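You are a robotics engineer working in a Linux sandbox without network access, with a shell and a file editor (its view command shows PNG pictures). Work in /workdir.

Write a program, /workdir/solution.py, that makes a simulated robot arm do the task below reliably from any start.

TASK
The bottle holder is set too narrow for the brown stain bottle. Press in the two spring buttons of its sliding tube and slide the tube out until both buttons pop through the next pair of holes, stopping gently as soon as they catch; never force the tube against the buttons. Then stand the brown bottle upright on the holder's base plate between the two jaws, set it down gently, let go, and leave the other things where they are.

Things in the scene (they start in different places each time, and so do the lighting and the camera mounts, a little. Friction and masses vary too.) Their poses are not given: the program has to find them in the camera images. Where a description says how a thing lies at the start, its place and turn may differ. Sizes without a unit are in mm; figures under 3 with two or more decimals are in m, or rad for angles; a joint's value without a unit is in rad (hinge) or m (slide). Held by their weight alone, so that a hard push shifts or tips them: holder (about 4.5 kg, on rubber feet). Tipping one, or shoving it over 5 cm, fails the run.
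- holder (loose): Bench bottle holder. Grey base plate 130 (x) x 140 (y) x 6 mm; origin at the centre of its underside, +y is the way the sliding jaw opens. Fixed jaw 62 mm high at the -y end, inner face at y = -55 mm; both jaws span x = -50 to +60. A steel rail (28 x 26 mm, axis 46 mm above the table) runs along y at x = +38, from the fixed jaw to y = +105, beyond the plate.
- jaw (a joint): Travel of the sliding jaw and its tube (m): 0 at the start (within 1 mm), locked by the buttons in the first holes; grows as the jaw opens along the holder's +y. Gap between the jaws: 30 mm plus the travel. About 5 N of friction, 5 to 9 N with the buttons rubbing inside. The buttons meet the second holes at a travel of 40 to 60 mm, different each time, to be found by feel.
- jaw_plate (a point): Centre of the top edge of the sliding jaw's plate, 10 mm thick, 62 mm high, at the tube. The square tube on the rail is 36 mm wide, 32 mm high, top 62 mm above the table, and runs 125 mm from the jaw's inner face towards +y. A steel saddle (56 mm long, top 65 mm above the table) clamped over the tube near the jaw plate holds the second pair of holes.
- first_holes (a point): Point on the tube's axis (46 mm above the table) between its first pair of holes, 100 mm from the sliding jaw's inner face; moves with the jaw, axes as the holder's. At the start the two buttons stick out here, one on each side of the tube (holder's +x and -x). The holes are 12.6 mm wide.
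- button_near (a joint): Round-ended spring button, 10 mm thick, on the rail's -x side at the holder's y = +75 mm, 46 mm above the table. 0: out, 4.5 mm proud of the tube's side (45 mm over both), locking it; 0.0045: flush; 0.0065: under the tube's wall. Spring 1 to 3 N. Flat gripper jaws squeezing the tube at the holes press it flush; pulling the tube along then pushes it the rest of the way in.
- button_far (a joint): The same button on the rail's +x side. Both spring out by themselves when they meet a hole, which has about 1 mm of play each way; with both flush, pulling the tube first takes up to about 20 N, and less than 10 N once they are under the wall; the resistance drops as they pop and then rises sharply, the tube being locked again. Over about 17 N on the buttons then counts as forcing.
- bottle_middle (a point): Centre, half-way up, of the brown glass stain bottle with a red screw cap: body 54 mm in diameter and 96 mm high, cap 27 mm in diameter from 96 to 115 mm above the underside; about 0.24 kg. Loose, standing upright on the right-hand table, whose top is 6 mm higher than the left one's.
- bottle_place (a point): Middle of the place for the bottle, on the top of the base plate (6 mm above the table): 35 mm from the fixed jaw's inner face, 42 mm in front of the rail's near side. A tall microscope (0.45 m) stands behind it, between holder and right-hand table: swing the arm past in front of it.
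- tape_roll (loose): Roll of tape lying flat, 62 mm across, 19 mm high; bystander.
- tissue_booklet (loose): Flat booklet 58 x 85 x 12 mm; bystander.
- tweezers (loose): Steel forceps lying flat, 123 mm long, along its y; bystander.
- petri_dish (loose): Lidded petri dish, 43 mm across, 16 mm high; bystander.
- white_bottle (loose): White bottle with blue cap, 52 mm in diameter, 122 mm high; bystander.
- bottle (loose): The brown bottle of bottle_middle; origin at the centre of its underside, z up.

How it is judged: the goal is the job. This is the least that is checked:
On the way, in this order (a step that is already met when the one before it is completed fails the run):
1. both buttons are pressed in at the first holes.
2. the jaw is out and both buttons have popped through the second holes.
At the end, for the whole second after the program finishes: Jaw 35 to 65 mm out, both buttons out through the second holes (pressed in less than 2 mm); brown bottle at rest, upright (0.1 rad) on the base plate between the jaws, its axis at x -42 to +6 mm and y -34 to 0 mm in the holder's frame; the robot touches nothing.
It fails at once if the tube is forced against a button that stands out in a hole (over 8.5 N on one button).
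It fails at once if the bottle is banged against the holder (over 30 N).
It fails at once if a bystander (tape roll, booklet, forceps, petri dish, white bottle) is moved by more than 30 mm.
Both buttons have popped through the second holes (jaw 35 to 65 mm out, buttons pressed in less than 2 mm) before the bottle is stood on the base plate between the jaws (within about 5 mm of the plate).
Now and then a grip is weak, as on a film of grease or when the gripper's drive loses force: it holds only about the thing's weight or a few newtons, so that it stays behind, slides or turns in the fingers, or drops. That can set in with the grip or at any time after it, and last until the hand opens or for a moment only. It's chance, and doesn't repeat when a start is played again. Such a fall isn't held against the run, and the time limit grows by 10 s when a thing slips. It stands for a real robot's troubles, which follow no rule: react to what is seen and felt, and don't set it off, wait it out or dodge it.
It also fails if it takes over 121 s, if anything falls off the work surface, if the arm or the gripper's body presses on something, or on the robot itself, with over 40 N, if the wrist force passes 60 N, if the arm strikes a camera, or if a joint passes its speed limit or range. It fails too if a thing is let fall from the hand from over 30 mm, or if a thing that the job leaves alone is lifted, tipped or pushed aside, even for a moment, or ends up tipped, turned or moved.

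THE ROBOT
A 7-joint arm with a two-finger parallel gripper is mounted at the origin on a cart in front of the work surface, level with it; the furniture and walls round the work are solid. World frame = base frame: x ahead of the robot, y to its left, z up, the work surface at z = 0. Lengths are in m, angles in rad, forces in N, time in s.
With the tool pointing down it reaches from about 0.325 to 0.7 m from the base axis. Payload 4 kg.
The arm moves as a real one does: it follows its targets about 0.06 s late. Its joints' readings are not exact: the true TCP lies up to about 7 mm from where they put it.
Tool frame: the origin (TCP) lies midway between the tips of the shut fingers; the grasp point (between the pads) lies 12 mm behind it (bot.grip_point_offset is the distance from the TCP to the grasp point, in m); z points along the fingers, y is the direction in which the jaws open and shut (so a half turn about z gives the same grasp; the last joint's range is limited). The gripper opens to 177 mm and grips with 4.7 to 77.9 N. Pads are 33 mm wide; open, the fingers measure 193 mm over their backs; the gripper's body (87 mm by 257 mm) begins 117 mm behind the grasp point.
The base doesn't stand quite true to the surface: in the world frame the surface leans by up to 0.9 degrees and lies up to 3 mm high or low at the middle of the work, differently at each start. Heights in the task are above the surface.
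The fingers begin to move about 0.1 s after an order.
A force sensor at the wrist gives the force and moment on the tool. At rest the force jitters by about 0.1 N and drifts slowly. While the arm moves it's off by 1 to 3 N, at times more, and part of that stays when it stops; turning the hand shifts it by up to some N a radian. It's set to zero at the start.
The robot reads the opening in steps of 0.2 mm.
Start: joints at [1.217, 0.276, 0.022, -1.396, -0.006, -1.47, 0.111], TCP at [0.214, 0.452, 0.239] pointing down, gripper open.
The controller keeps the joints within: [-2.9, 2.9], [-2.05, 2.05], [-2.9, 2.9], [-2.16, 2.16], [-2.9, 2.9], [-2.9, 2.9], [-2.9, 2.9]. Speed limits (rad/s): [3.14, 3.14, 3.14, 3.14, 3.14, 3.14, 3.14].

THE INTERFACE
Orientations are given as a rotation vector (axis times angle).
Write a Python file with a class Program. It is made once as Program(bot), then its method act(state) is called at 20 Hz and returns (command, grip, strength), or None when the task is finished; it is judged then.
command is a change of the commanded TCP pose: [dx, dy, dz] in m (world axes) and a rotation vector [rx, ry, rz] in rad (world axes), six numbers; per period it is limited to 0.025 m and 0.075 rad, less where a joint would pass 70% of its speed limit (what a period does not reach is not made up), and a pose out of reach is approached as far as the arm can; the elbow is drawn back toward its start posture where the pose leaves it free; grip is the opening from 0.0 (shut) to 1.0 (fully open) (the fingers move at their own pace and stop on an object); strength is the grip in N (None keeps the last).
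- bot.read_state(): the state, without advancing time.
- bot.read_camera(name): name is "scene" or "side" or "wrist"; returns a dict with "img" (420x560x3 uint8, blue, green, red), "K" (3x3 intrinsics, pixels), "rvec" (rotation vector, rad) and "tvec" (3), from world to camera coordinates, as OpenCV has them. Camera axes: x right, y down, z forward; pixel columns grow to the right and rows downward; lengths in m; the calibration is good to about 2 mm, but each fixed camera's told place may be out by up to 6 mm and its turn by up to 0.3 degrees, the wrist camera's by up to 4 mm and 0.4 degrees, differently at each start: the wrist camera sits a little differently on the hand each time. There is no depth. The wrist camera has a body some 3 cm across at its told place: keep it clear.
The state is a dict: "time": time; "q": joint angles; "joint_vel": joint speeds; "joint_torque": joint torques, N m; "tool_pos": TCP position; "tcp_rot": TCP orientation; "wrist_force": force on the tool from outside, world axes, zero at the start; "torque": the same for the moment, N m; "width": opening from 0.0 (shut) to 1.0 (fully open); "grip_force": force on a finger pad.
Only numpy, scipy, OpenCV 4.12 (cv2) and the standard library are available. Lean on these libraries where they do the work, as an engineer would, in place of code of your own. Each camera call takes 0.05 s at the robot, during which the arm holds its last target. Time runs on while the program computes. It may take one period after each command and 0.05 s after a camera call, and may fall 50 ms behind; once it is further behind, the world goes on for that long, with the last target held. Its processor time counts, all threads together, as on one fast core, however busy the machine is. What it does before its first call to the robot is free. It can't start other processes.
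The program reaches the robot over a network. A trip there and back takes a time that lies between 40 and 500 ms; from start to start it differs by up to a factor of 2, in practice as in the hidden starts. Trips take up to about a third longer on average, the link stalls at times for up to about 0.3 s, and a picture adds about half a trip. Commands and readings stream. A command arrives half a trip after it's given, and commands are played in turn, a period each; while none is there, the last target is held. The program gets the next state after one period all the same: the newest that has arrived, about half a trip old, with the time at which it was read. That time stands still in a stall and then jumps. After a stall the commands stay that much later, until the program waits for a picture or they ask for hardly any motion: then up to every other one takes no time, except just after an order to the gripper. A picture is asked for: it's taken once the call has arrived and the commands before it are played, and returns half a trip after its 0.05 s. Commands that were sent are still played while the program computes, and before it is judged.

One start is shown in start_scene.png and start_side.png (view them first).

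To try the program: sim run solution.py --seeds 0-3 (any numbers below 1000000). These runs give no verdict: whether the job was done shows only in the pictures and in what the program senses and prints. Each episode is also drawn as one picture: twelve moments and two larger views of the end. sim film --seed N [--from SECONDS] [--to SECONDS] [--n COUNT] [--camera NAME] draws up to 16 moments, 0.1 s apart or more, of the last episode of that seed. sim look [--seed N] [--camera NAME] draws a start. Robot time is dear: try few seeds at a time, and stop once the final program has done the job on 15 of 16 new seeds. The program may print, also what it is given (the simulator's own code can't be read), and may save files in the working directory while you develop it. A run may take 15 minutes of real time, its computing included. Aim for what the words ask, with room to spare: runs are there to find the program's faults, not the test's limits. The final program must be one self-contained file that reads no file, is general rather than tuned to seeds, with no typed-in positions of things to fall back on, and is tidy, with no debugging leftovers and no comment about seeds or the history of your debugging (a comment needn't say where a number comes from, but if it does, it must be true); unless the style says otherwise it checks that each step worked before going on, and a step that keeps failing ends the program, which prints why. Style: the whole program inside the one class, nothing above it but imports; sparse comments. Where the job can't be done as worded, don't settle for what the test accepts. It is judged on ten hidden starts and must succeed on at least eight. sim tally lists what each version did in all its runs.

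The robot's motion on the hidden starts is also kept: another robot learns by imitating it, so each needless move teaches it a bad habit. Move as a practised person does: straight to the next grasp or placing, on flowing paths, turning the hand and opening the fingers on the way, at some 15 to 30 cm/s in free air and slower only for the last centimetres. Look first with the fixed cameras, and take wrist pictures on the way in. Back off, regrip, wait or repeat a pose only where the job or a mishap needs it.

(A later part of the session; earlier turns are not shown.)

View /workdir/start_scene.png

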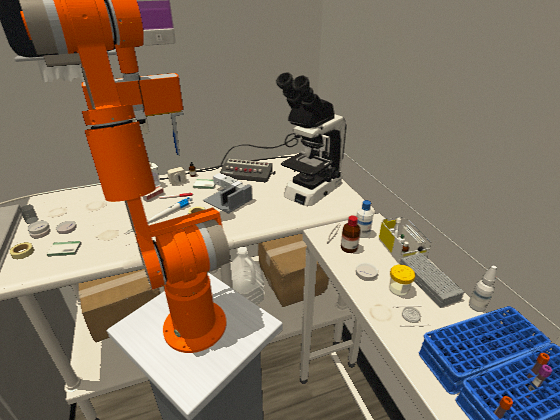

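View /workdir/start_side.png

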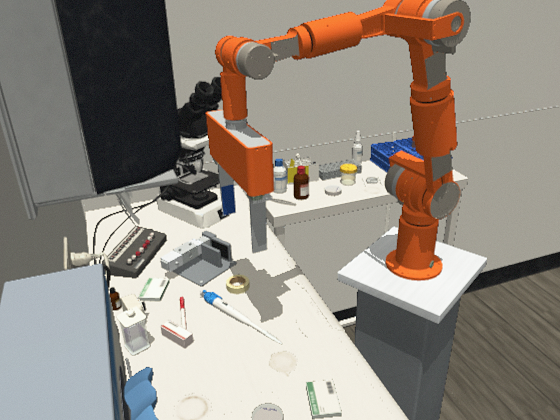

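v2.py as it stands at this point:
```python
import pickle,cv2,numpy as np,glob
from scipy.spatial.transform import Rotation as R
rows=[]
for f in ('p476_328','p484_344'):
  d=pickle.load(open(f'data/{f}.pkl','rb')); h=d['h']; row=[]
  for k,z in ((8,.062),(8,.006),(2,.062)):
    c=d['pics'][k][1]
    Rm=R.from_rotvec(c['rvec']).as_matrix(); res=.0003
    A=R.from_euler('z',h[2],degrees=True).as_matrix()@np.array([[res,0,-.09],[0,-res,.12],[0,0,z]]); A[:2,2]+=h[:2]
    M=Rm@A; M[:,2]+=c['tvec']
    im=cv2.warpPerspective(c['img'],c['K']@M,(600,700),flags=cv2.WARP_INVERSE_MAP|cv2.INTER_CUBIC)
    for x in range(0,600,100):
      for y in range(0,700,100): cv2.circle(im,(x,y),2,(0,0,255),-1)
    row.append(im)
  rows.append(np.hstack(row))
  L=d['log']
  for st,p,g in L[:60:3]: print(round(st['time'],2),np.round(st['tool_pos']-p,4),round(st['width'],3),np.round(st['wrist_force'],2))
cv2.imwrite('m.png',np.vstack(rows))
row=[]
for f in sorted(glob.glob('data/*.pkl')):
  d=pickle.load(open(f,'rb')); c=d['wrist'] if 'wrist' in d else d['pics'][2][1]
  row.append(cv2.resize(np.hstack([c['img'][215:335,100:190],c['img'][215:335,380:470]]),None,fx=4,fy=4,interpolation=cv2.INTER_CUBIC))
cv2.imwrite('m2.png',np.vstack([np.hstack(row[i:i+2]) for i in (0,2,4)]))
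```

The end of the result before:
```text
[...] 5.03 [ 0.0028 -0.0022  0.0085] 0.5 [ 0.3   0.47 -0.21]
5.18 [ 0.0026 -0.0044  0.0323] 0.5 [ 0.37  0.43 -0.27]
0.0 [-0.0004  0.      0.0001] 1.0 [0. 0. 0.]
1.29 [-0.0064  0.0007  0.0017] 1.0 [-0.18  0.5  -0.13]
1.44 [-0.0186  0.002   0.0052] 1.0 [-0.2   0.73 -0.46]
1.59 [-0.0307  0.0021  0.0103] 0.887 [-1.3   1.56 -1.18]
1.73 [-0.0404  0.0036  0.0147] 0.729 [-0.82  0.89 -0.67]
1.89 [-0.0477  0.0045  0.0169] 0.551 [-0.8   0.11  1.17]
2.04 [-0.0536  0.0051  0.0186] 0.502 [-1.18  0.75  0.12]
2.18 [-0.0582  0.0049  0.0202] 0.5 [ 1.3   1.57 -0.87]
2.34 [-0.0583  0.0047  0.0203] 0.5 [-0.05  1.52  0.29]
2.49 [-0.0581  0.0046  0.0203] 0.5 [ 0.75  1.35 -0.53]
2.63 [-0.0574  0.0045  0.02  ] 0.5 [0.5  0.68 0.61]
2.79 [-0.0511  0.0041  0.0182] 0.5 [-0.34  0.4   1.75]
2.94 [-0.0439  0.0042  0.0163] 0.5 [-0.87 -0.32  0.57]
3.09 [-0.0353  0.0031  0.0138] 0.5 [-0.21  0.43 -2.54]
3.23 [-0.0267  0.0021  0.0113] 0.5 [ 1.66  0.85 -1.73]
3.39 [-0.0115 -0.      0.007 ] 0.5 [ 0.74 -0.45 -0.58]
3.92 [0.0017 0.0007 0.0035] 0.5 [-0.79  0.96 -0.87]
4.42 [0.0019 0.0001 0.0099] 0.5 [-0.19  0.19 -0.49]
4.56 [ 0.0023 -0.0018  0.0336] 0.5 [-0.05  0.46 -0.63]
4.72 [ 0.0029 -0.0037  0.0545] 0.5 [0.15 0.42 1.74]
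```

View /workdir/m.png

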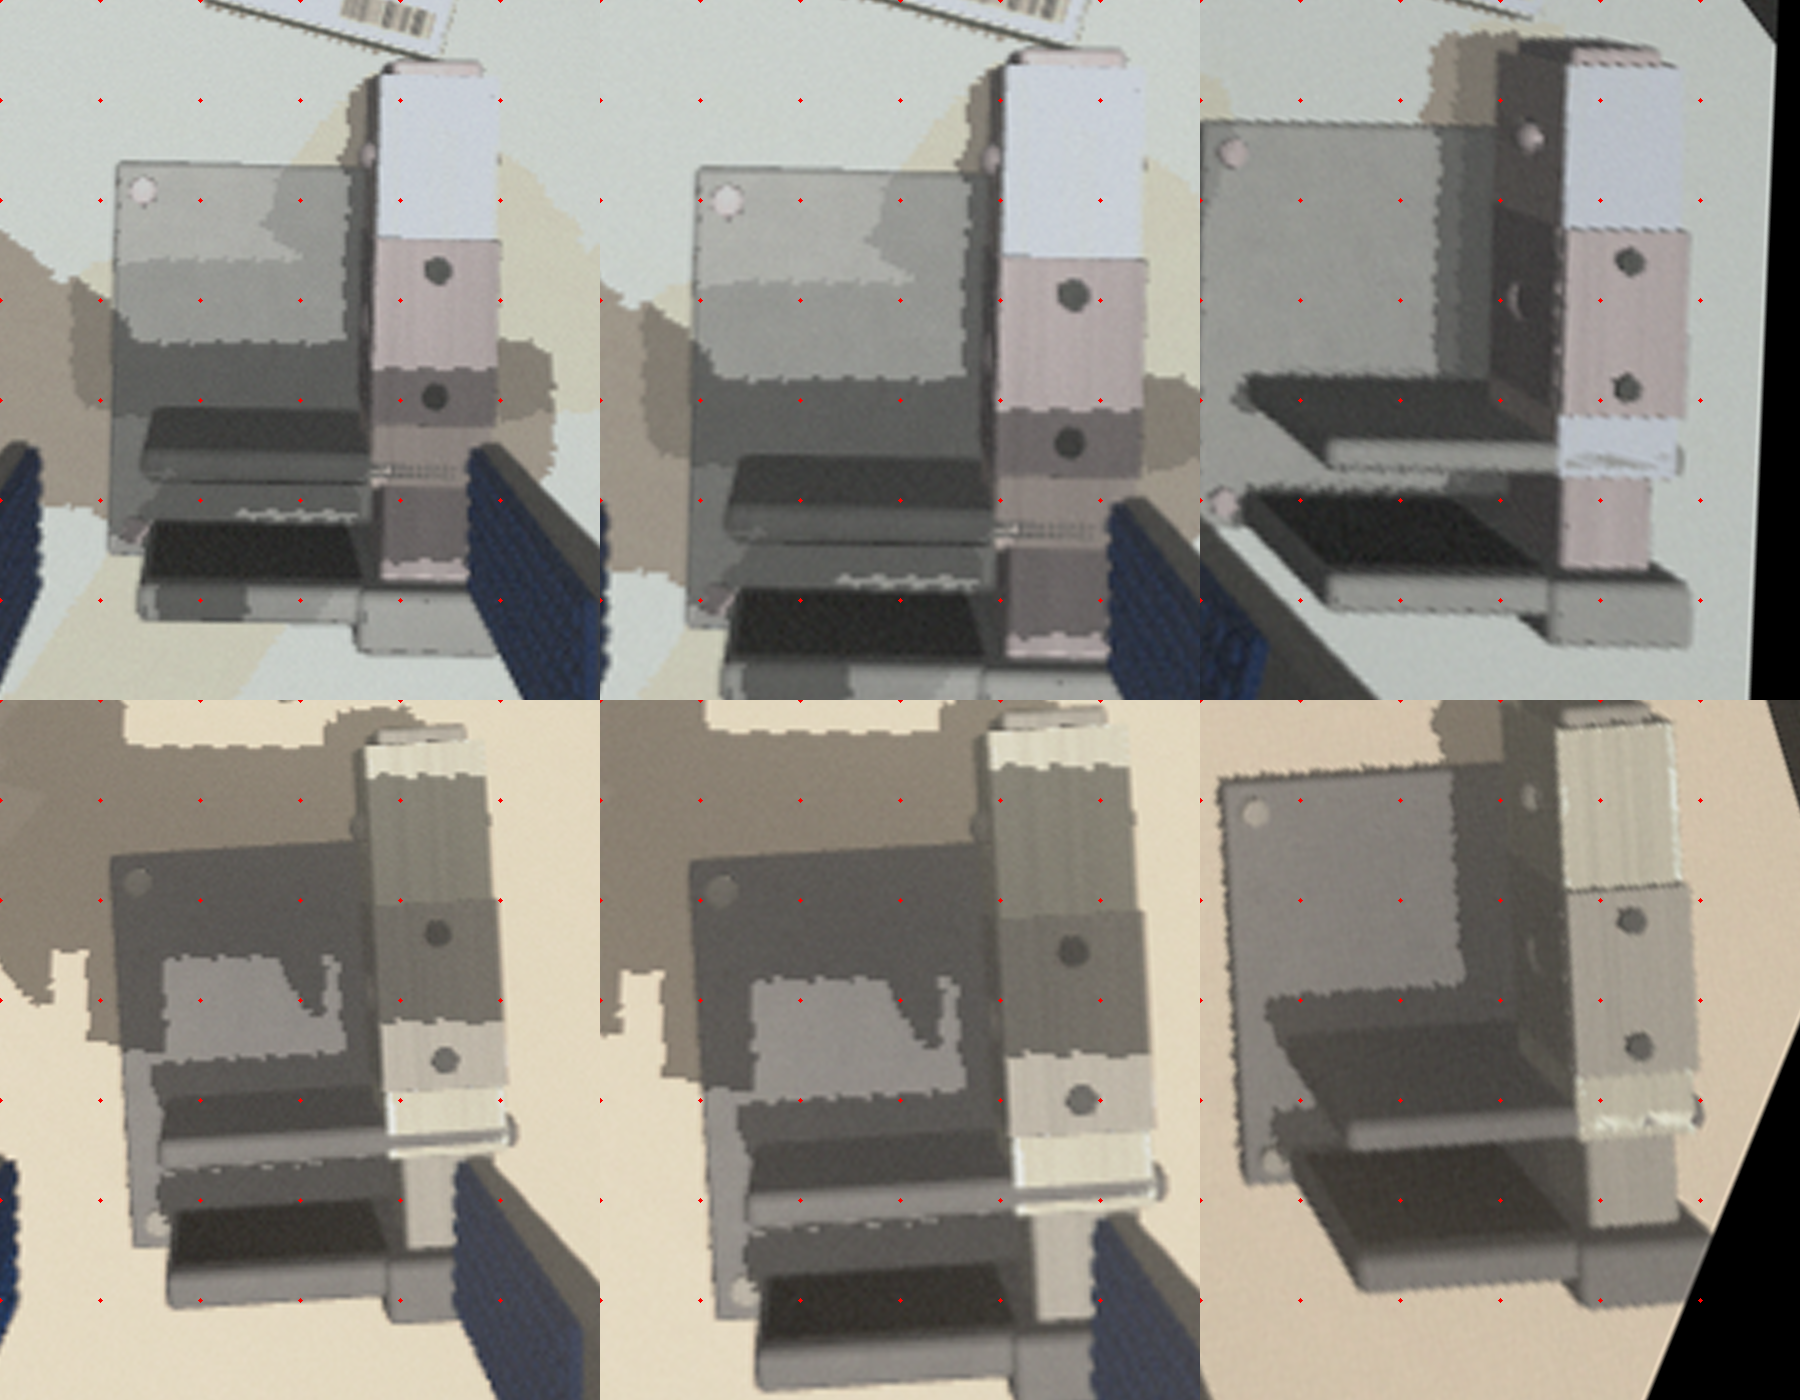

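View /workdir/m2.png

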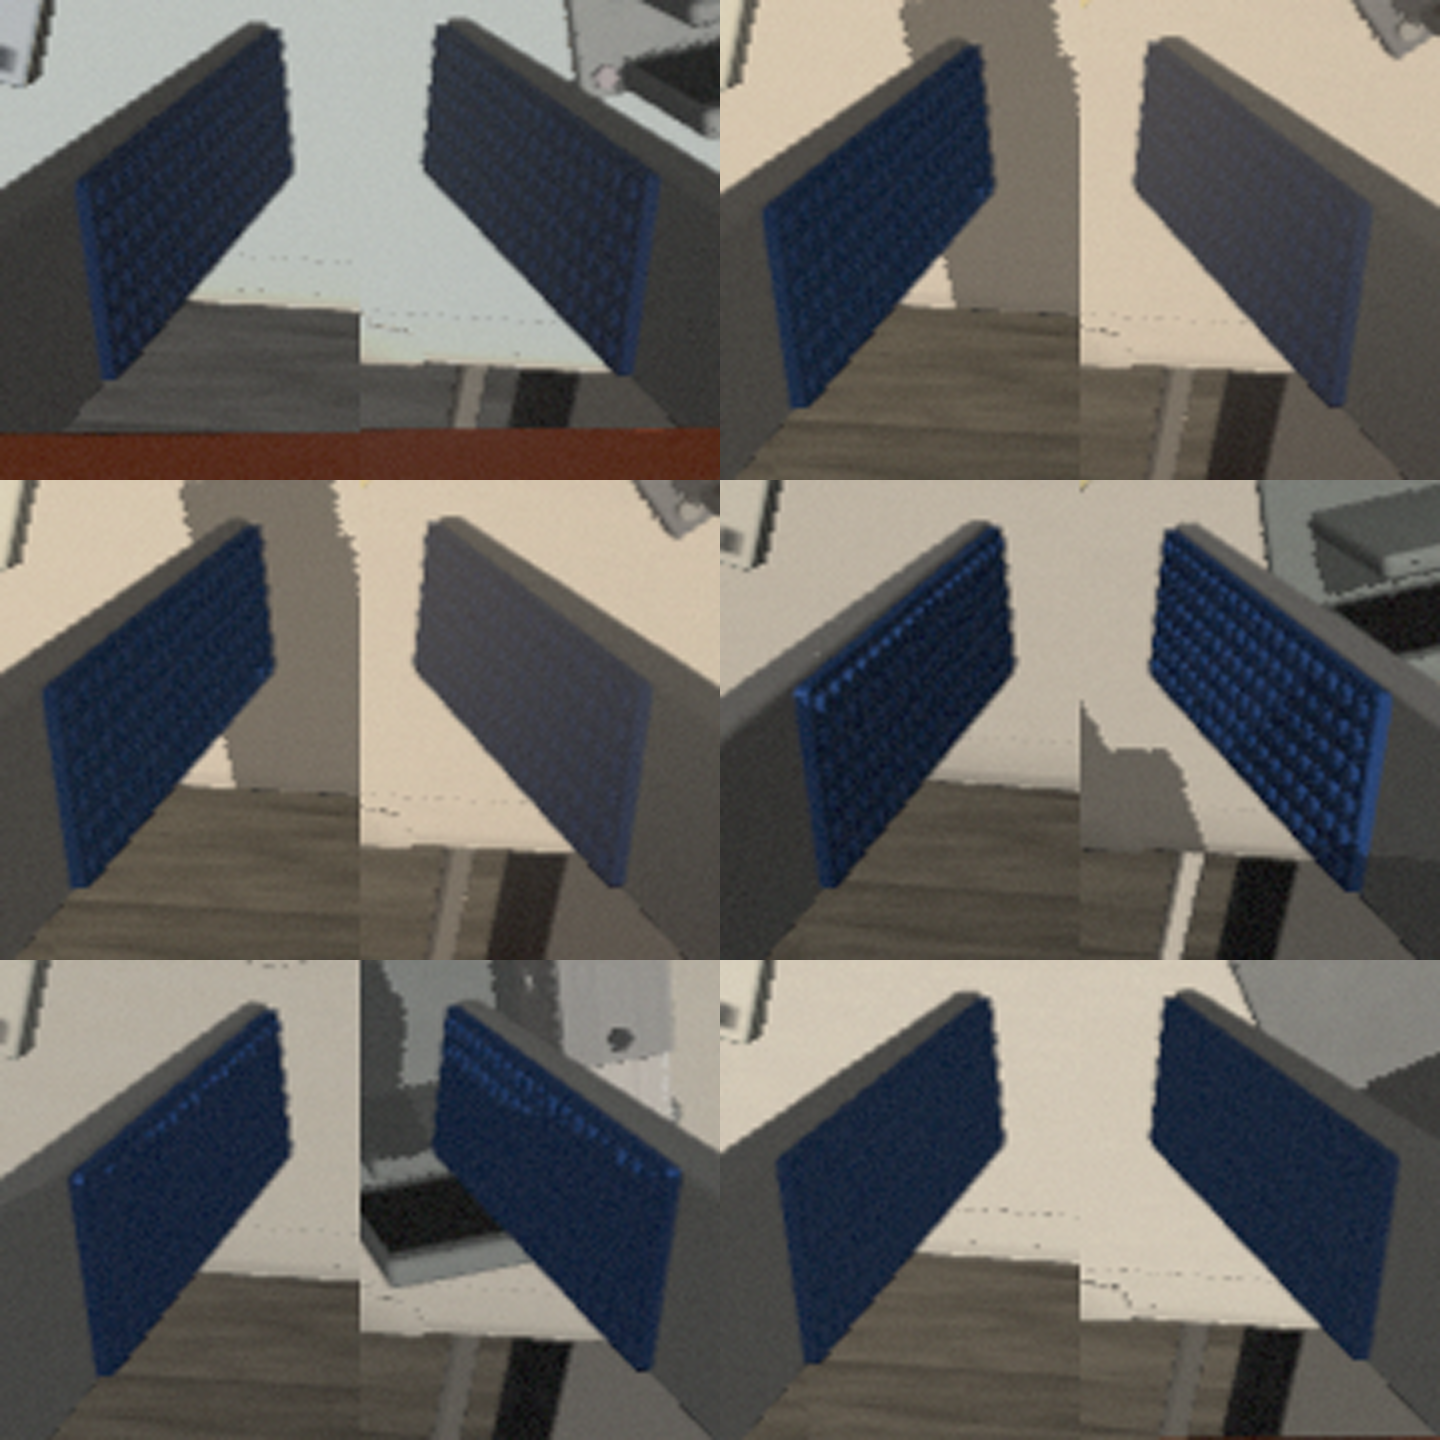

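```bash
cd /workdir; cat > vis.py <<'E'
import itertools
import cv2
import numpy as np
from scipy.spatial.transform import Rotation as Rot


class Program:
    # Boxes (x0, x1, y0, y1, z0, z1) in mm, in the holder's frame.
    FIXED = [(-65, 65, -70, 70, 0, 6), (-50, 17, -65, -55, 6, 62), (17, 60, -75, -55, 6, 62),
             (24, 52, -55, 105, 33, 59)]
    SLIDING = [(-50, 60, -25, -15, 7, 62), (20, 56, -25, 100, 30, 62), (19.7, 56.3, -5, 51, 30, 65)]
    OPENING = 0.177

    @staticmethod
    def frame(rotvec, origin):
        T = np.eye(4)
        T[:3, :3], T[:3, 3] = Rot.from_rotvec(rotvec).as_matrix(), origin
        return T

    @staticmethod
    def project(P, points):
        u = points @ P[..., :3].swapaxes(-1, -2) + P[..., None, :, 3]
        return u[..., :2] / u[..., 2:]

    @staticmethod
    def matrix(cam):
        return cam["K"] @ cam["T"][:3]

    @staticmethod
    def corners(box):
        return np.array(list(itertools.product(*np.reshape(box, (3, 2))))) / 1000

    def visible_edges(self, cam, pose, boxes, step=4):
        """Points on the box edges that the camera sees, their edge directions and their box numbers."""
        points, axes, owners = [], [], []
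        for n, box in enumerate(boxes):
            spans = np.reshape(box, (3, 2))
            for axis, (low, high) in enumerate(spans):
                ticks = list(spans)
                ticks[axis] = np.arange(low + step / 2, high - 1, step)
                new = list(itertools.product(*ticks))
                points += new
                axes += [axis] * len(new)
                owners += [n] * len(new)
        points = np.array(points, float)
        eye = np.linalg.inv(cam["T"] @ pose)[:3, 3] * 1000
        cores = np.reshape(boxes, (-1, 1, 3, 2)) + [0.2, -0.2]
        hits = (cores - points[..., None]) / (eye - points + 1e-9)[..., None]
        enter, leave = hits.min(3).max(2), hits.max(3).min(2)
        seen = ~((enter < leave) & (leave > 0)).any(0)
        return points[seen] / 1000, np.eye(3)[axes][seen], np.array(owners)[seen]

    def normals(self, P, points, directions):
        t = self.project(P, points + 1e-3 * directions) - self.project(P, points)
        return t[:, ::-1] * [1, -1] / np.linalg.norm(t, axis=1, keepdims=True)

    @staticmethod
    def sample(image, uv):
        return cv2.remap(image, np.ascontiguousarray(uv, np.float32), None, cv2.INTER_LINEAR)

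    def edge_field(self, cam, picture, soft):
        """Edge strength from 0 to 1, as a vector at twice the gradient's angle."""
        picture = cv2.GaussianBlur(picture, (0, 0), 0.8)
        gx, gy = cv2.Sobel(picture, -1, 1, 0) / 8, cv2.Sobel(picture, -1, 0, 1) / 8
        size = np.sqrt(gx * gx + gy * gy) + 1e-6
        scale = cam["clear"] / (size * (size + soft))
        return cv2.merge([(gx * gx - gy * gy) * scale, 2 * gx * gy * scale])

    def edge_match(self, field, uv, normals):
        f = self.sample(field, uv)
        return f[..., 0] * (normals[:, 0] ** 2 - normals[:, 1] ** 2) + f[..., 1] * 2 * normals.prod(1)

    def fit_edges(self, cam, field, pose, points, directions, sigma, reaches):
        """Gauss-Newton fit of a pose to the nearest image edges, held by a prior of width sigma."""
        P, x = self.matrix(cam), np.zeros(6)
        view = lambda v: P @ pose @ self.frame(v[3:], v[:3])
        normals, base = self.normals(view(x), points, directions), self.project(view(x), points)
        J = np.stack([((self.project(view(1e-4 * e), points) - base) * normals).sum(1) / 1e-4
                      for e in np.eye(6)], 1)
        for reach in reaches:
            shifts = np.linspace(-reach, reach, 25)
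            uv = self.project(view(x), points)
            match = self.edge_match(field, uv + shifts[:, None, None] * normals, normals)
            weighed = np.maximum(match, 0) ** 6 * np.exp(-2 * (shifts[:, None] / reach) ** 2) + 1e-9
            miss = shifts @ weighed / weighed.sum(0) + J @ x
            for _ in range(4):
                w = np.maximum(match.max(0), 0) ** 2 / (1 + ((miss - J @ x) / (0.3 * reach)) ** 2) / 4
                x = np.linalg.solve(J.T * w @ J + np.diag(np.power(sigma, -2.0)), J.T * w @ miss)
        uv = self.project(view(x), points)
        inside = self.sample(cam["clear"], uv[None])[0] > 0.5
        quality = self.edge_match(field, uv[None], normals)[0].sum() / max(inside.sum(), 60)
        return pose @ self.frame(x[3:], x[:3]), quality

    def calibrate(self, cam, tool, width):
        """The wrist camera's true mount, from where it sees the blue finger pads."""
        log = np.log(cam["img"].astype(np.float32) + 10)
        blue = np.clip(log[..., 0] - log[..., 2], 0, 0.3)
        field = self.edge_field(dict(clear=1), blue, 0.05)
        half, points, directions = width / 2, [], []
        for side in (-1, 1):
            for x in np.linspace(-0.013, 0.013, 10):
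                points += [(x, side * half, 0), (x, side * (half + PT), -PL)]
                directions += [(1, 0, 0)] * 2
            for z in np.linspace(-0.004, 0.004 - PL, 20):
                points += [(-PW, side * half, z), (PW, side * (half + PT), z)]
                directions += [(0, 0, 1)] * 2
        sigma = [0.003] * 3 + [0.004] * 3
        eye = np.linalg.inv(cam["T"])
        local = np.linalg.inv(eye) @ tool
        points, directions = np.array(points) @ local[:3, :3].T + local[:3, 3], directions @ local[:3, :3].T
        pose, quality = self.fit_edges(dict(cam, clear=np.ones_like(blue)), field, eye, points, directions,
                                       sigma, (9, 9, 6, 4, 3, 2, 2))
        self.dbg = pose, points
        return cam["T"] @ pose, quality

    def mask_hand(self, cam, tool, width):
        clear = np.ones(cam["img"].shape[:2], np.float32)
        half = width * 500
        for box in [(-19, 19, half - 2, half + 12, -130, 2), (-19, 19, -half - 12, -half + 2, -130, 2),
                    (-46, 46, -131, 131, -190, -126)]:
            uv = self.project(self.matrix(cam) @ tool, self.corners(box))
            cv2.fillConvexPoly(clear, cv2.convexHull(np.round(uv).astype(np.int32)), 0)
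        return clear

    def holder_boxes(self, travel):
        return self.FIXED + [np.add(box, [0, 0, travel * 1000, travel * 1000, 0, 0]) for box in self.SLIDING]

    def grey_edges(self, cam):
        grey = cv2.cvtColor(cam["img"], cv2.COLOR_BGR2GRAY).astype(np.float32)
        return self.edge_field(cam, np.log(grey + 20), 0.03)

    def fit_holder(self, cam, pose, travel, span, turn):
        field, P = self.grey_edges(cam), self.matrix(cam)
        points, directions, _ = self.visible_edges(cam, pose, self.holder_boxes(travel))
        steps = np.arange(-span, span + 1e-6, 0.002)
        trials = np.tile(np.eye(4), (len(steps) ** 2, 1, 1))
        trials[:, :2, 3] = list(itertools.product(steps, steps))
        turns = [self.frame([0, 0, a], [0, 0, 0]) for a in np.arange(-turn, turn + 1e-6, 0.025)]
        trials = pose @ np.concatenate([trials @ t for t in turns])
        normals = self.normals(P @ pose, points[::2], directions[::2])
        scores = self.edge_match(cv2.GaussianBlur(field, (0, 0), 0.8), self.project(P @ trials, points[::2]), normals)
        pose = trials[scores.sum(1).argmax()]
        points, directions, _ = self.visible_edges(cam, pose, self.holder_boxes(travel), 3)
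        self.dbg = points
        return self.fit_edges(cam, field, pose, points, directions, [0.005, 0.005, 0.004, 0.006, 0.006, 0.05],
                              (4, 4, 3, 3, 2, 2))
PW,PL,PT=.0165,.060,.002
E
cat > t1.py <<'E'
import pickle,glob,time,cv2,numpy as np,vis
from vis import Rot
np.set_printoptions(precision=2,suppress=True,linewidth=170)
p=vis.Program()
for f in sorted(glob.glob('data/*.pkl')):
  d=pickle.load(open(f,'rb')); c=d['wrist'] if 'wrist' in d else d['pics'][2][1]; st=d['st'] if 'st' in d else d['pics'][2][2]
  c['T']=p.frame(c['rvec'],c['tvec']); tool=p.frame(st['tcp_rot'],st['tool_pos'])
  log=np.log(cv2.GaussianBlur(c['img'],(0,0),.7).astype(np.float32)+10); m=(log[...,0]-log[...,2]>.15).astype(np.uint8); m[:205]=0
  cs=sorted(cv2.findContours(m,cv2.RETR_EXTERNAL,cv2.CHAIN_APPROX_NONE)[0],key=cv2.contourArea)[-2:]
  for k in sorted(cs,key=lambda k:k[0,0,0]):
    q=cv2.approxPolyN(k,4)[0].astype(float); q=q[np.argsort(q[:,1])]
    M=np.linalg.inv(c['T']@tool); r=np.c_[q,np.ones(4)]@np.linalg.inv(c['K']).T@M[:3,:3].T
    y=np.sign(r[0,1])*.0885; X=M[:3,3]+r*((y-M[1,3])/r[:,1])[:,None]
    print(f,(X[:,[0,2]]*1e3).ravel())
E
python3 t1.py
```

```text
data/p476_328.pkl [ 17.95   0.75 -12.44  -0.12  18.55 -76.09 -13.79 -75.7 ]
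data/p476_328.pkl [ 18.62  -1.78 -10.49  -2.89  19.51 -77.16 -11.09 -78.04]
data/p484_344.pkl [ 18.51 -11.53 -12.81  -6.96  17.83 -83.04 -12.55 -83.87]
data/p484_344.pkl [ 15.72 -76.25  -6.45 -50.32 -15.19 -48.39 -16.55 -76.36]
data/s0.pkl [ 18.48 -11.48 -12.84  -6.91  17.81 -82.98 -12.57 -83.82]
data/s0.pkl [ 15.69 -76.19  -6.47 -50.27 -15.22 -48.34 -16.57 -76.3 ]
data/s1.pkl [ 15.01  -0.07 -17.17   0.93  15.03 -77.05 -17.49 -76.7 ]
data/s1.pkl [ 16.64  -8.14 -15.    -4.08  15.66 -80.91 -15.67 -81.23]
data/s2.pkl [ 15.03  -0.07 -16.99  -1.34  14.96 -78.07 -18.43 -78.04]
data/s2.pkl [ 17.38  -7.96 -14.89  -6.13  17.77 -83.01 -13.47 -82.61]
data/s3.pkl [ 18.21  -5.27 -13.91  -2.47  18.11 -80.01 -14.52 -80.08]
data/s3.pkl [ 19.14  -6.03 -12.47  -5.94  18.97 -82.09 -11.8  -82.45]
```

```bash
cd /workdir; mkdir -p looks; for s in $(seq 10 29); do for c in wrist scene; do f=$(sim look --seed $s --camera $c | awk '{print $2}'); mv $f looks/${c}_$s.png; done; done
sed -i 's/points += \[(x, side \* half, 0), /points += [(x, side * half, -PZ), /; s/^PW,PL,PT=.*/PW,PL,PT,PZ=.0165,.080,.002,.002/; s/np.linspace(-0.004, 0.004 - PL, 20)/np.linspace(-0.008, 0.004 - PL, 20)/' vis.py
cat > t2.py <<'E'
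import pickle,glob,time,cv2,numpy as np,vis
from vis import Rot
np.set_printoptions(precision=2,suppress=True,linewidth=170)
p=vis.Program()
d=pickle.load(open('data/s1.pkl','rb')); c=d['wrist']; st=d['st']
c['T']=p.frame(c['rvec'],c['tvec']); tool=p.frame(st['tcp_rot'],st['tool_pos'])
A=[];ims=[]
for f in sorted(glob.glob('looks/wrist*')):
  c['img']=cv2.imread(f); t=time.process_time()
  D,q=p.calibrate(c,tool,.177)
  g=(c['T']@tool@[0,0,0,1]); v=np.r_[D[:3,3]*1e3,np.degrees(Rot.from_matrix(D[:3,:3]).as_rotvec()),(D@g-g)[:3]*1e3,q]; A.append(v); print(v,round(time.process_time()-t,3))
  im=cv2.resize(c['img'],None,fx=4,fy=4,interpolation=cv2.INTER_CUBIC)
  for u in p.project(p.matrix(c)@p.dbg[0],p.dbg[1]): cv2.circle(im,tuple(np.round(u*4+1.5).astype(int)),1,(0,255,0),-1)
  ims.append(np.hstack([im[860:1340,400:760],im[860:1340,1520:1880]]))
print(np.mean(A,0),np.std(A,0))
cv2.imwrite('m2.png',np.vstack([np.hstack(ims[i:i+2]) for i in (0,2,4)]))
im=[cv2.resize(cv2.imread(f)[130:330,170:450],None,fx=1.5,fy=1.5) for f in sorted(glob.glob('looks/scene*'))]
cv2.imwrite('m.png',np.vstack([np.hstack(im[i:i+4]) for i in range(0,20,4)]))
E
python3 t2.py
```

View /workdir/m2.png

View /workdir/m.png

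```text
[-1.38  0.63  4.55  0.01 -0.03  0.06 -1.53  0.59  4.56  0.35] 0.022
[ 1.76  1.3   4.67 -0.    0.03 -0.02  1.91  1.31  4.67  0.4 ] 0.027
[ 0.06 -1.72  0.45  0.04  0.    0.02  0.06 -1.88  0.47  0.37] 0.022
[ 2.56 -0.79  1.76  0.03  0.06 -0.01  2.79 -0.91  1.77  0.37] 0.016
[ 1.22 -2.09  2.56  0.06  0.02 -0.    1.3  -2.32  2.58  0.33] 0.011
[-2.83 -0.83  0.74  0.02 -0.06  0.02 -3.08 -0.9   0.76  0.34] 0.011
[ 0.05  1.12  2.01 -0.01 -0.01  0.01  0.02  1.17  2.    0.3 ] 0.009
[ 0.03 -2.59  0.22  0.06 -0.01  0.05 -0.02 -2.81  0.25  0.35] 0.01
[ 1.02  1.42  1.47 -0.02  0.02  0.03  1.09  1.49  1.46  0.38] 0.011
[-1.33 -0.6   3.37  0.02 -0.01  0.04 -1.4  -0.7   3.38  0.35] 0.011
[ 0.74 -0.74  1.75  0.02  0.02 -0.02  0.85 -0.81  1.76  0.39] 0.013
[ 0.88 -2.11  1.73  0.05  0.02 -0.01  0.96 -2.33  1.76  0.4 ] 0.011
[ 1.26 -0.39  4.43  0.03  0.03 -0.02  1.38 -0.52  4.44  0.39] 0.011
[ 1.03  0.45  0.48 -0.01  0.02  0.04  1.09  0.47  0.47  0.36] 0.011
[-1.95 -4.16  2.8   0.1  -0.04  0.04 -2.14 -4.56  2.85  0.36] 0.014
[-1.69  0.27  3.15  0.01 -0.03  0.   -1.83  0.21  3.16  0.38] 0.009
[-0.43  1.69  2.82 -0.02 -0.01  0.03 -0.48  1.77  2.81  0.38] 0.011
[ 2.83 -1.75  3.91  0.06  0.06 -0.05  3.08 -1.99  3.93  0.4 ] 0.012
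[-0.93 -3.38  3.65  0.09 -0.02  0.01 -1.03 -3.76  3.7   0.4 ] 0.008
[ 0.9   0.9   2.03 -0.01  0.03 -0.03  1.02  0.93  2.03  0.37] 0.011
[ 0.19 -0.67  2.43  0.03  0.    0.01  0.2  -0.78  2.44  0.37] [1.48 1.63 1.36 0.03 0.03 0.03 1.61 1.76 1.36 0.03]
```

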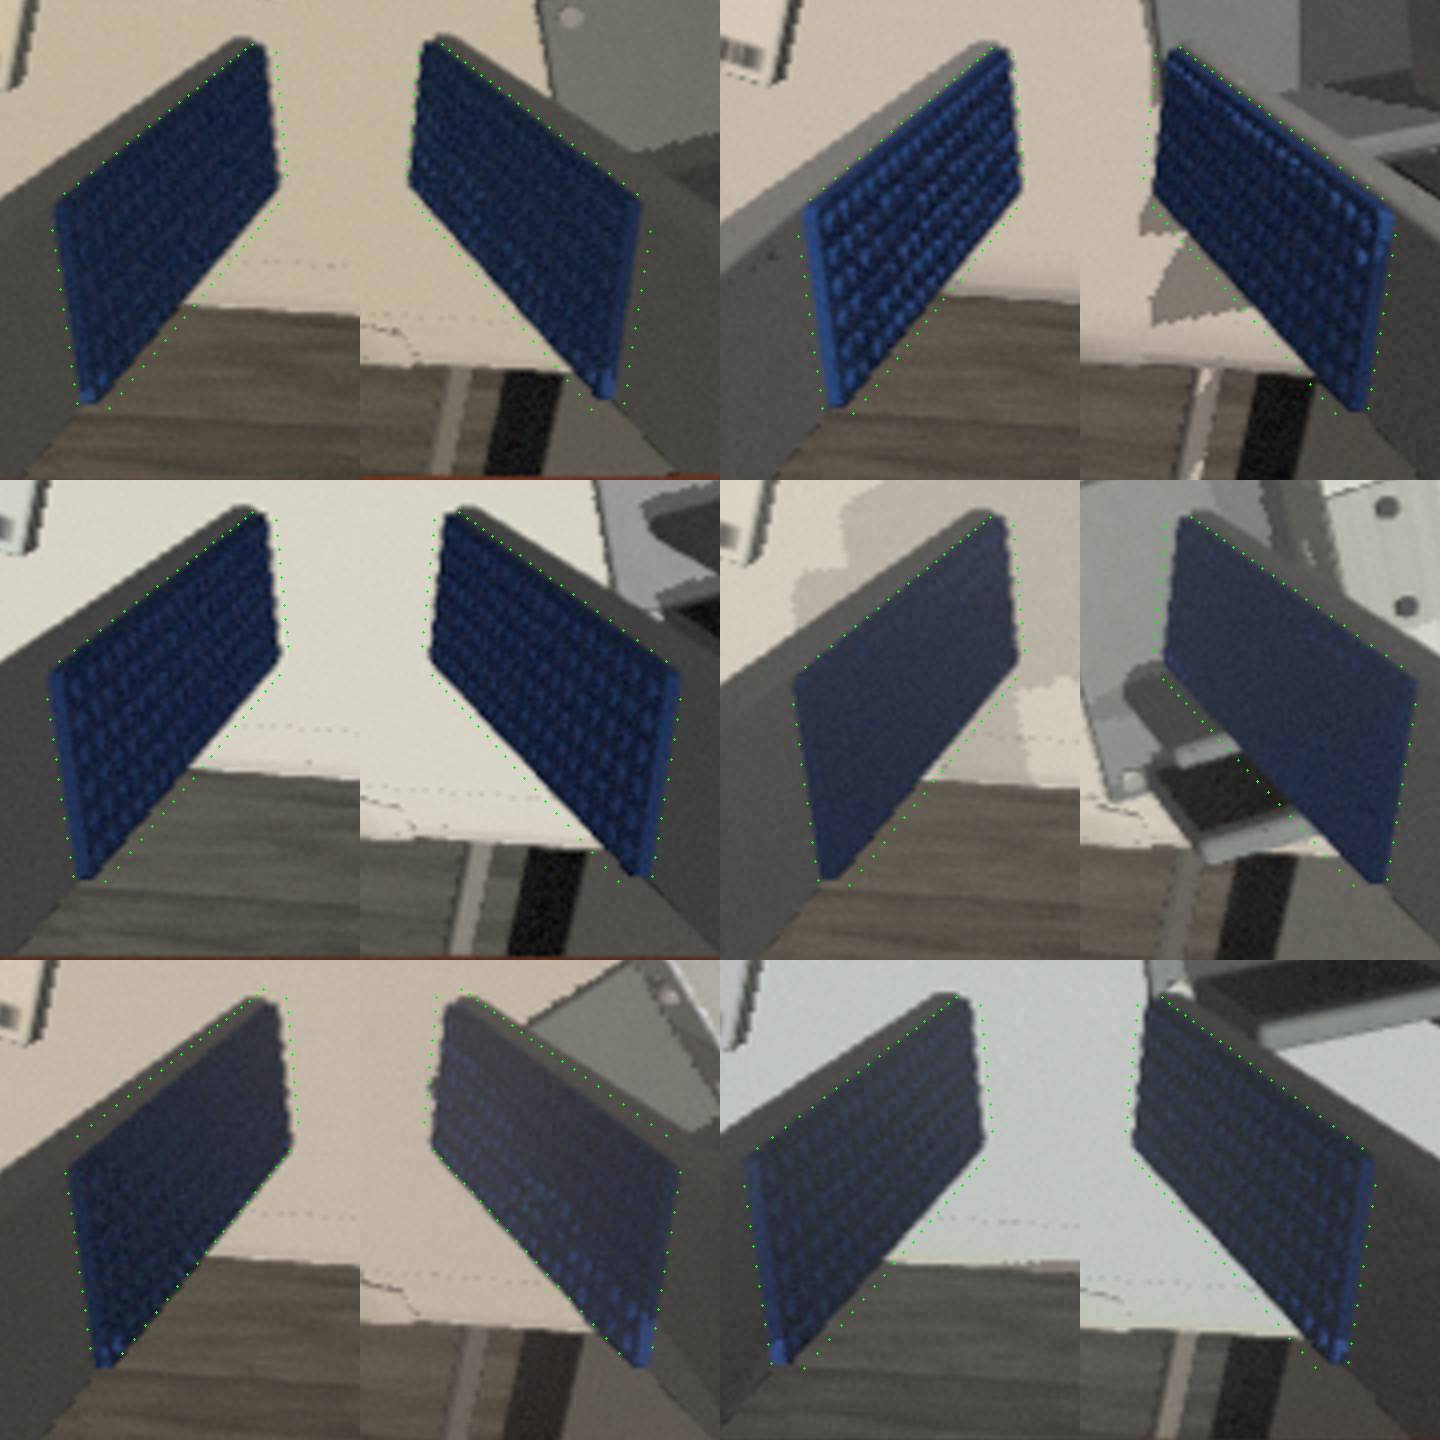

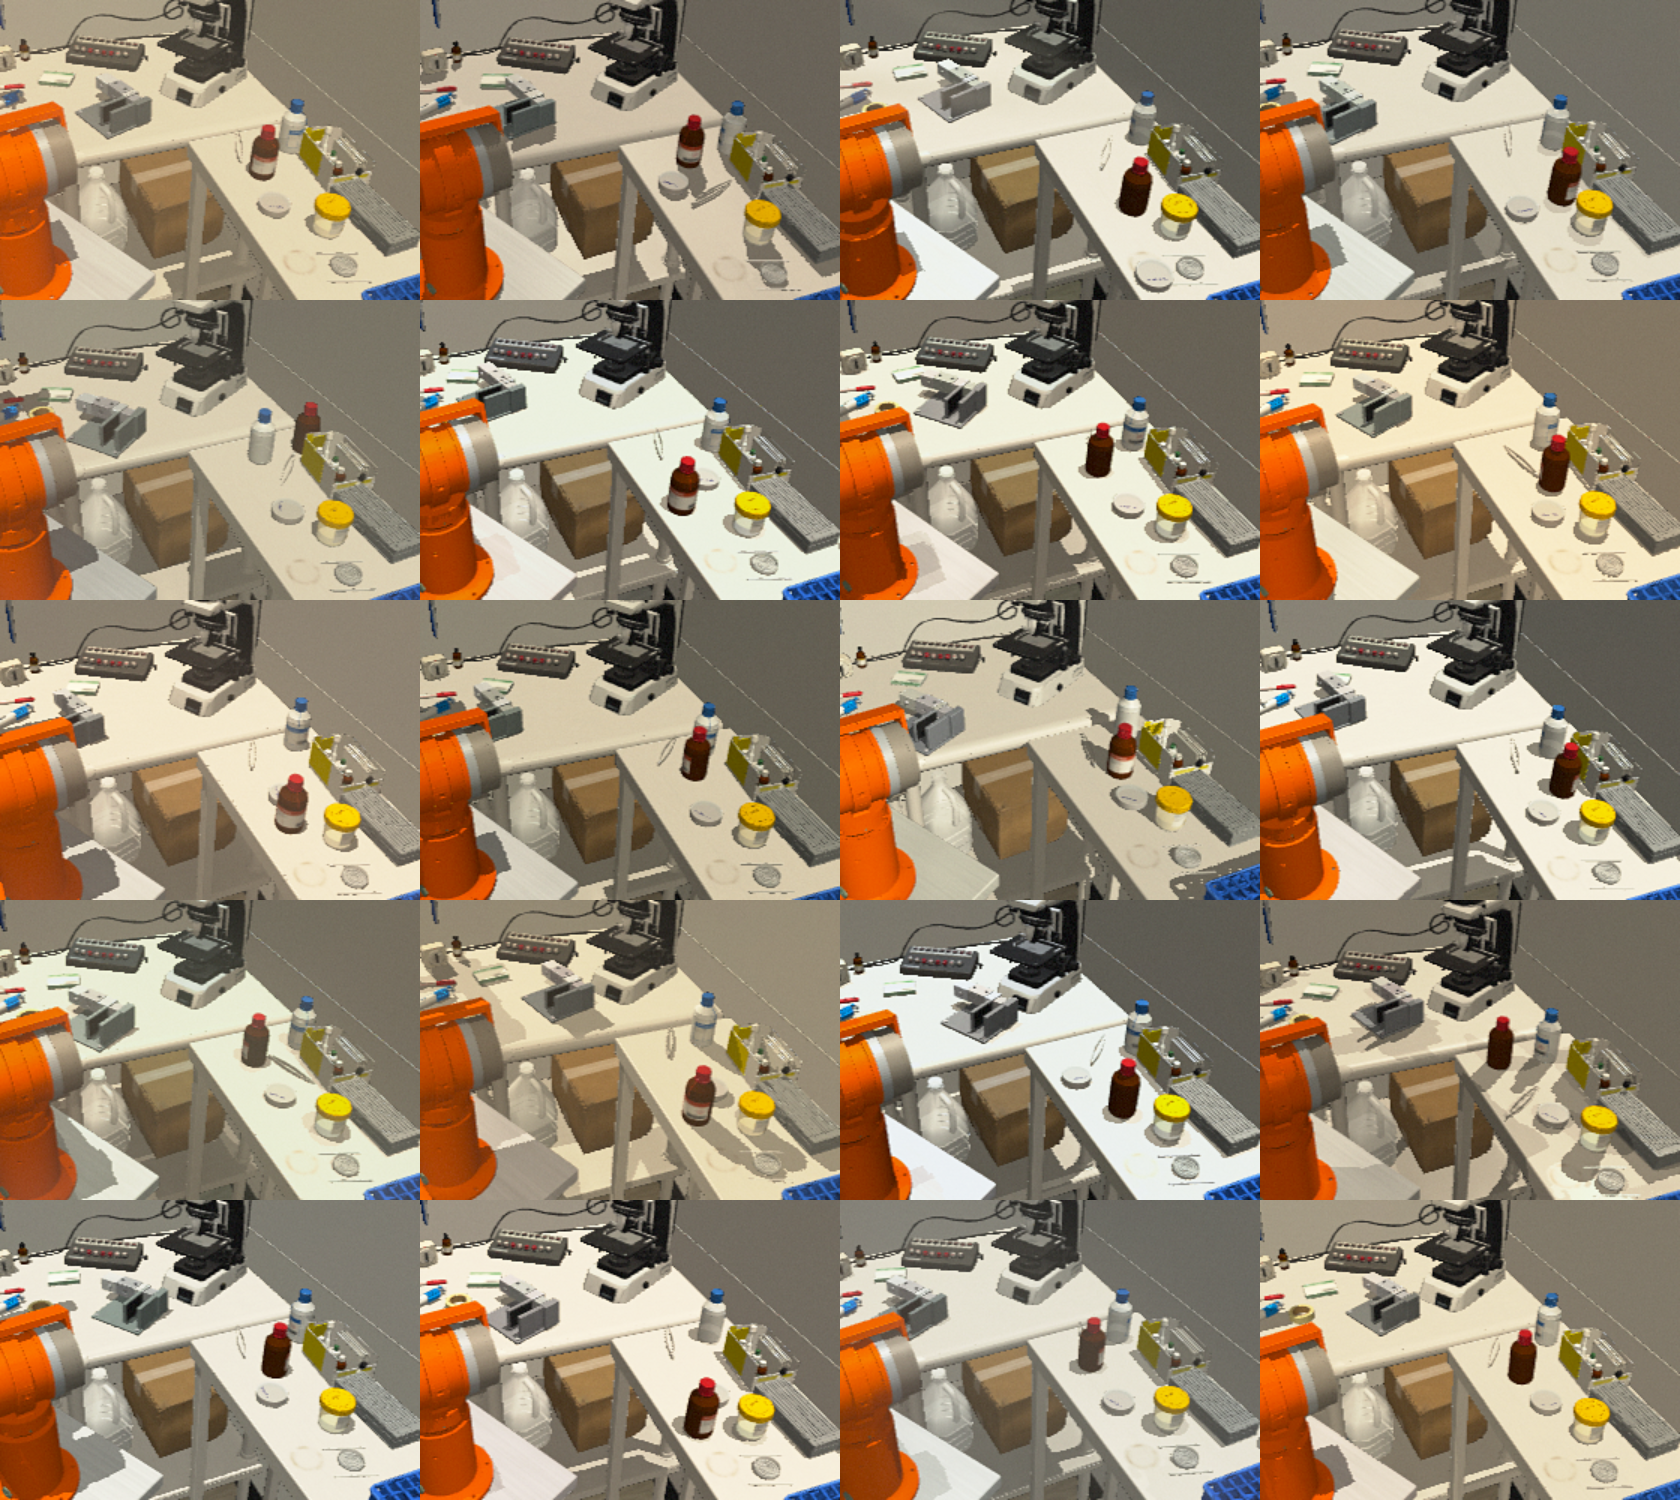

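```bash
cd /workdir; cat > t3.py <<'E'
import pickle,glob,time,cv2,numpy as np,vis,itertools
from vis import Rot
np.set_printoptions(precision=2,suppress=True,linewidth=170)
p=vis.Program()
d=pickle.load(open('data/s1.pkl','rb')); c=d['wrist']; st=d['st']
c['T']=p.frame(c['rvec'],c['tvec']); tool=p.frame(st['tcp_rot'],st['tool_pos'])
I=[cv2.imread(f) for f in sorted(glob.glob('looks/wrist*'))]
out=[]
for par in itertools.product((.0145,.0152,.016),(.076,.078,.080),(.001,.002,.003),(0.001,.003,.005)):
  vis.PW,vis.PL,vis.PT,vis.PZ=par; A=[]
  for im in I:
    c['img']=im; D,q=p.calibrate(c,tool,.177); g=(c['T']@tool@[0,0,0,1]); A.append(np.r_[(D@g-g)[:3]*1e3,q])
  out.append((np.mean(A,0)[3],par,np.mean(A,0),np.std(A,0)))
for o in sorted(out,key=lambda o:-o[0])[:12]: print(o)
E
python3 t3.py
cat > t4.py <<'E'
import pickle,glob,time,cv2,numpy as np,vis
from vis import Rot
np.set_printoptions(precision=2,suppress=True,linewidth=170)
p=vis.Program(); rows=[]
for f in ('p476_328','p484_344'):
  d=pickle.load(open(f'data/{f}.pkl','rb')); h=d['h']; row=[]
  for k in range(len(d['pics'])): c=d['pics'][k][1]; c['T']=p.frame(c['rvec'],c['tvec'])
  st=d['pics'][2][2]; mount=d['pics'][2][1]['T']@p.frame(st['tcp_rot'],st['tool_pos'])
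  for k in (2,3,4,5,8):
    _,c,st=d['pics'][k]; c['clear']=p.mask_hand(c,np.linalg.inv(c['T'])@mount,st['width']*.177); t=time.process_time()
    pose,q=p.fit_holder(c,p.frame([0,0,np.radians(h[2])],[h[0],h[1],0]),0,.012,.1)
    print(f,k,pose[:3,3]*1e3,Rot.from_matrix(pose[:3,:3]).as_rotvec(degrees=True),(pose@[.038,.075,.046,1])[:3]*1e3,round(q,2),round(time.process_time()-t,3))
    im=cv2.resize((c['img']*(.6+.4*c['clear'][...,None])).astype(np.uint8),None,fx=3,fy=3,interpolation=cv2.INTER_CUBIC)
    U=p.project(p.matrix(c)@pose,p.dbg)
    for u in U: cv2.circle(im,tuple(np.round(u*3+1).astype(int)),1,(0,255,0),-1)
    if k in (3,5,8): row.append(cv2.getRectSubPix(im,(560,600),tuple(U.mean(0)*3)))
  rows.append(np.hstack(row))
cv2.imwrite('m.png',np.vstack(rows))
E
python3 t4.py
```

View /workdir/m.png

```text
(np.float64(0.6373067852857394), (0.0152, 0.076, 0.002, 0.003), array([ 0.11, -0.92, -1.2 ,  0.64]), array([1.71, 1.79, 1.56, 0.04]))
(np.float64(0.6361829690008893), (0.0152, 0.078, 0.002, 0.005), array([ 0.11, -1.39,  0.63,  0.64]), array([1.71, 1.79, 1.57, 0.04]))
(np.float64(0.6356671351101747), (0.0145, 0.076, 0.003, 0.005), array([ 0.13, -1.04,  0.4 ,  0.64]), array([1.72, 1.8 , 1.57, 0.04]))
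(np.float64(0.6307338255118001), (0.0152, 0.076, 0.001, 0.001), array([ 0.09, -0.98, -2.83,  0.63]), array([1.7 , 1.77, 1.54, 0.04]))
(np.float64(0.6300700435990982), (0.0152, 0.078, 0.001, 0.003), array([ 0.09, -1.45, -1.01,  0.63]), array([1.71, 1.77, 1.55, 0.04]))
(np.float64(0.625116205982591), (0.0152, 0.08, 0.001, 0.005), array([ 0.09, -1.92,  0.82,  0.63]), array([1.71, 1.78, 1.55, 0.04]))
(np.float64(0.6244404939335616), (0.0145, 0.076, 0.003, 0.003), array([ 0.15, -0.99,  0.19,  0.62]), array([1.7 , 1.8 , 1.57, 0.04]))
(np.float64(0.6228446214698722), (0.0145, 0.078, 0.003, 0.005), array([ 0.14, -1.44,  1.96,  0.62]), array([1.7 , 1.8 , 1.55, 0.04]))
(np.float64(0.6199911241310447), (0.0152, 0.076, 0.001, 0.003), array([ 0.07, -1.06, -2.54,  0.62]), array([1.68, 1.76, 1.46, 0.04]))
(np.float64(0.6195297425823348), (0.0152, 0.078, 0.001, 0.005), array([ 0.09, -1.51, -0.79,  0.62]), array([1.68, 1.77, 1.51, 0.04]))
(np.float64(0.6185749898201396), (0.0152, 0.076, 0.002, 0.005), array([ 0.11, -0.98, -0.97,  0.62]), array([1.68, 1.78, 1.49, 0.04]))
(np.float64(0.6182510050055493), (0.0152, 0.078, 0.002, 0.003), array([ 0.13, -1.35,  0.46,  0.62]), array([1.68, 1.79, 1.54, 0.04]))
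p476_328 2 [474.79 329.73  -1.2 ] [ -0.15  -0.01 -11.27] [526.71 395.97  44.62] 0.54 0.142
p476_328 3 [477.71 326.49  -1.39] [  0.03   0.   -11.49] [529.9  392.38  44.65] 0.62 0.078
p476_328 4 [477.61 326.41  -1.61] [  0.04   0.   -11.53] [529.84 392.27  44.44] 0.63 0.062
p476_328 5 [477.15 325.68  -2.2 ] [  0.03  -0.04 -11.66] [529.49 391.43  43.86] 0.66 0.065
p476_328 8 [477.62 326.72   1.25] [ -0.08  -0.   -11.05] [529.29 393.11  47.15] 0.55 0.07
p484_344 2 [483.34 355.5    0.14] [ 0.    0.02 13.34] [503.03 437.25  46.13] 0.5 0.083
p484_344 3 [487.54 351.43  -1.71] [-0.04  0.06 13.14] [507.54 433.14  44.19] 0.58 0.068
p484_344 4 [487.56 351.39  -1.71] [-0.04  0.07 13.15] [507.55 433.1   44.2 ] 0.57 0.074
p484_344 5 [486.96 350.32  -2.49] [ 0.02  0.   12.72] [507.52 431.84  43.53] 0.58 0.065
p484_344 8 [488.27 350.9    0.68] [-0.02 -0.01 13.77] [507.32 432.81  46.65] 0.54 0.063
```

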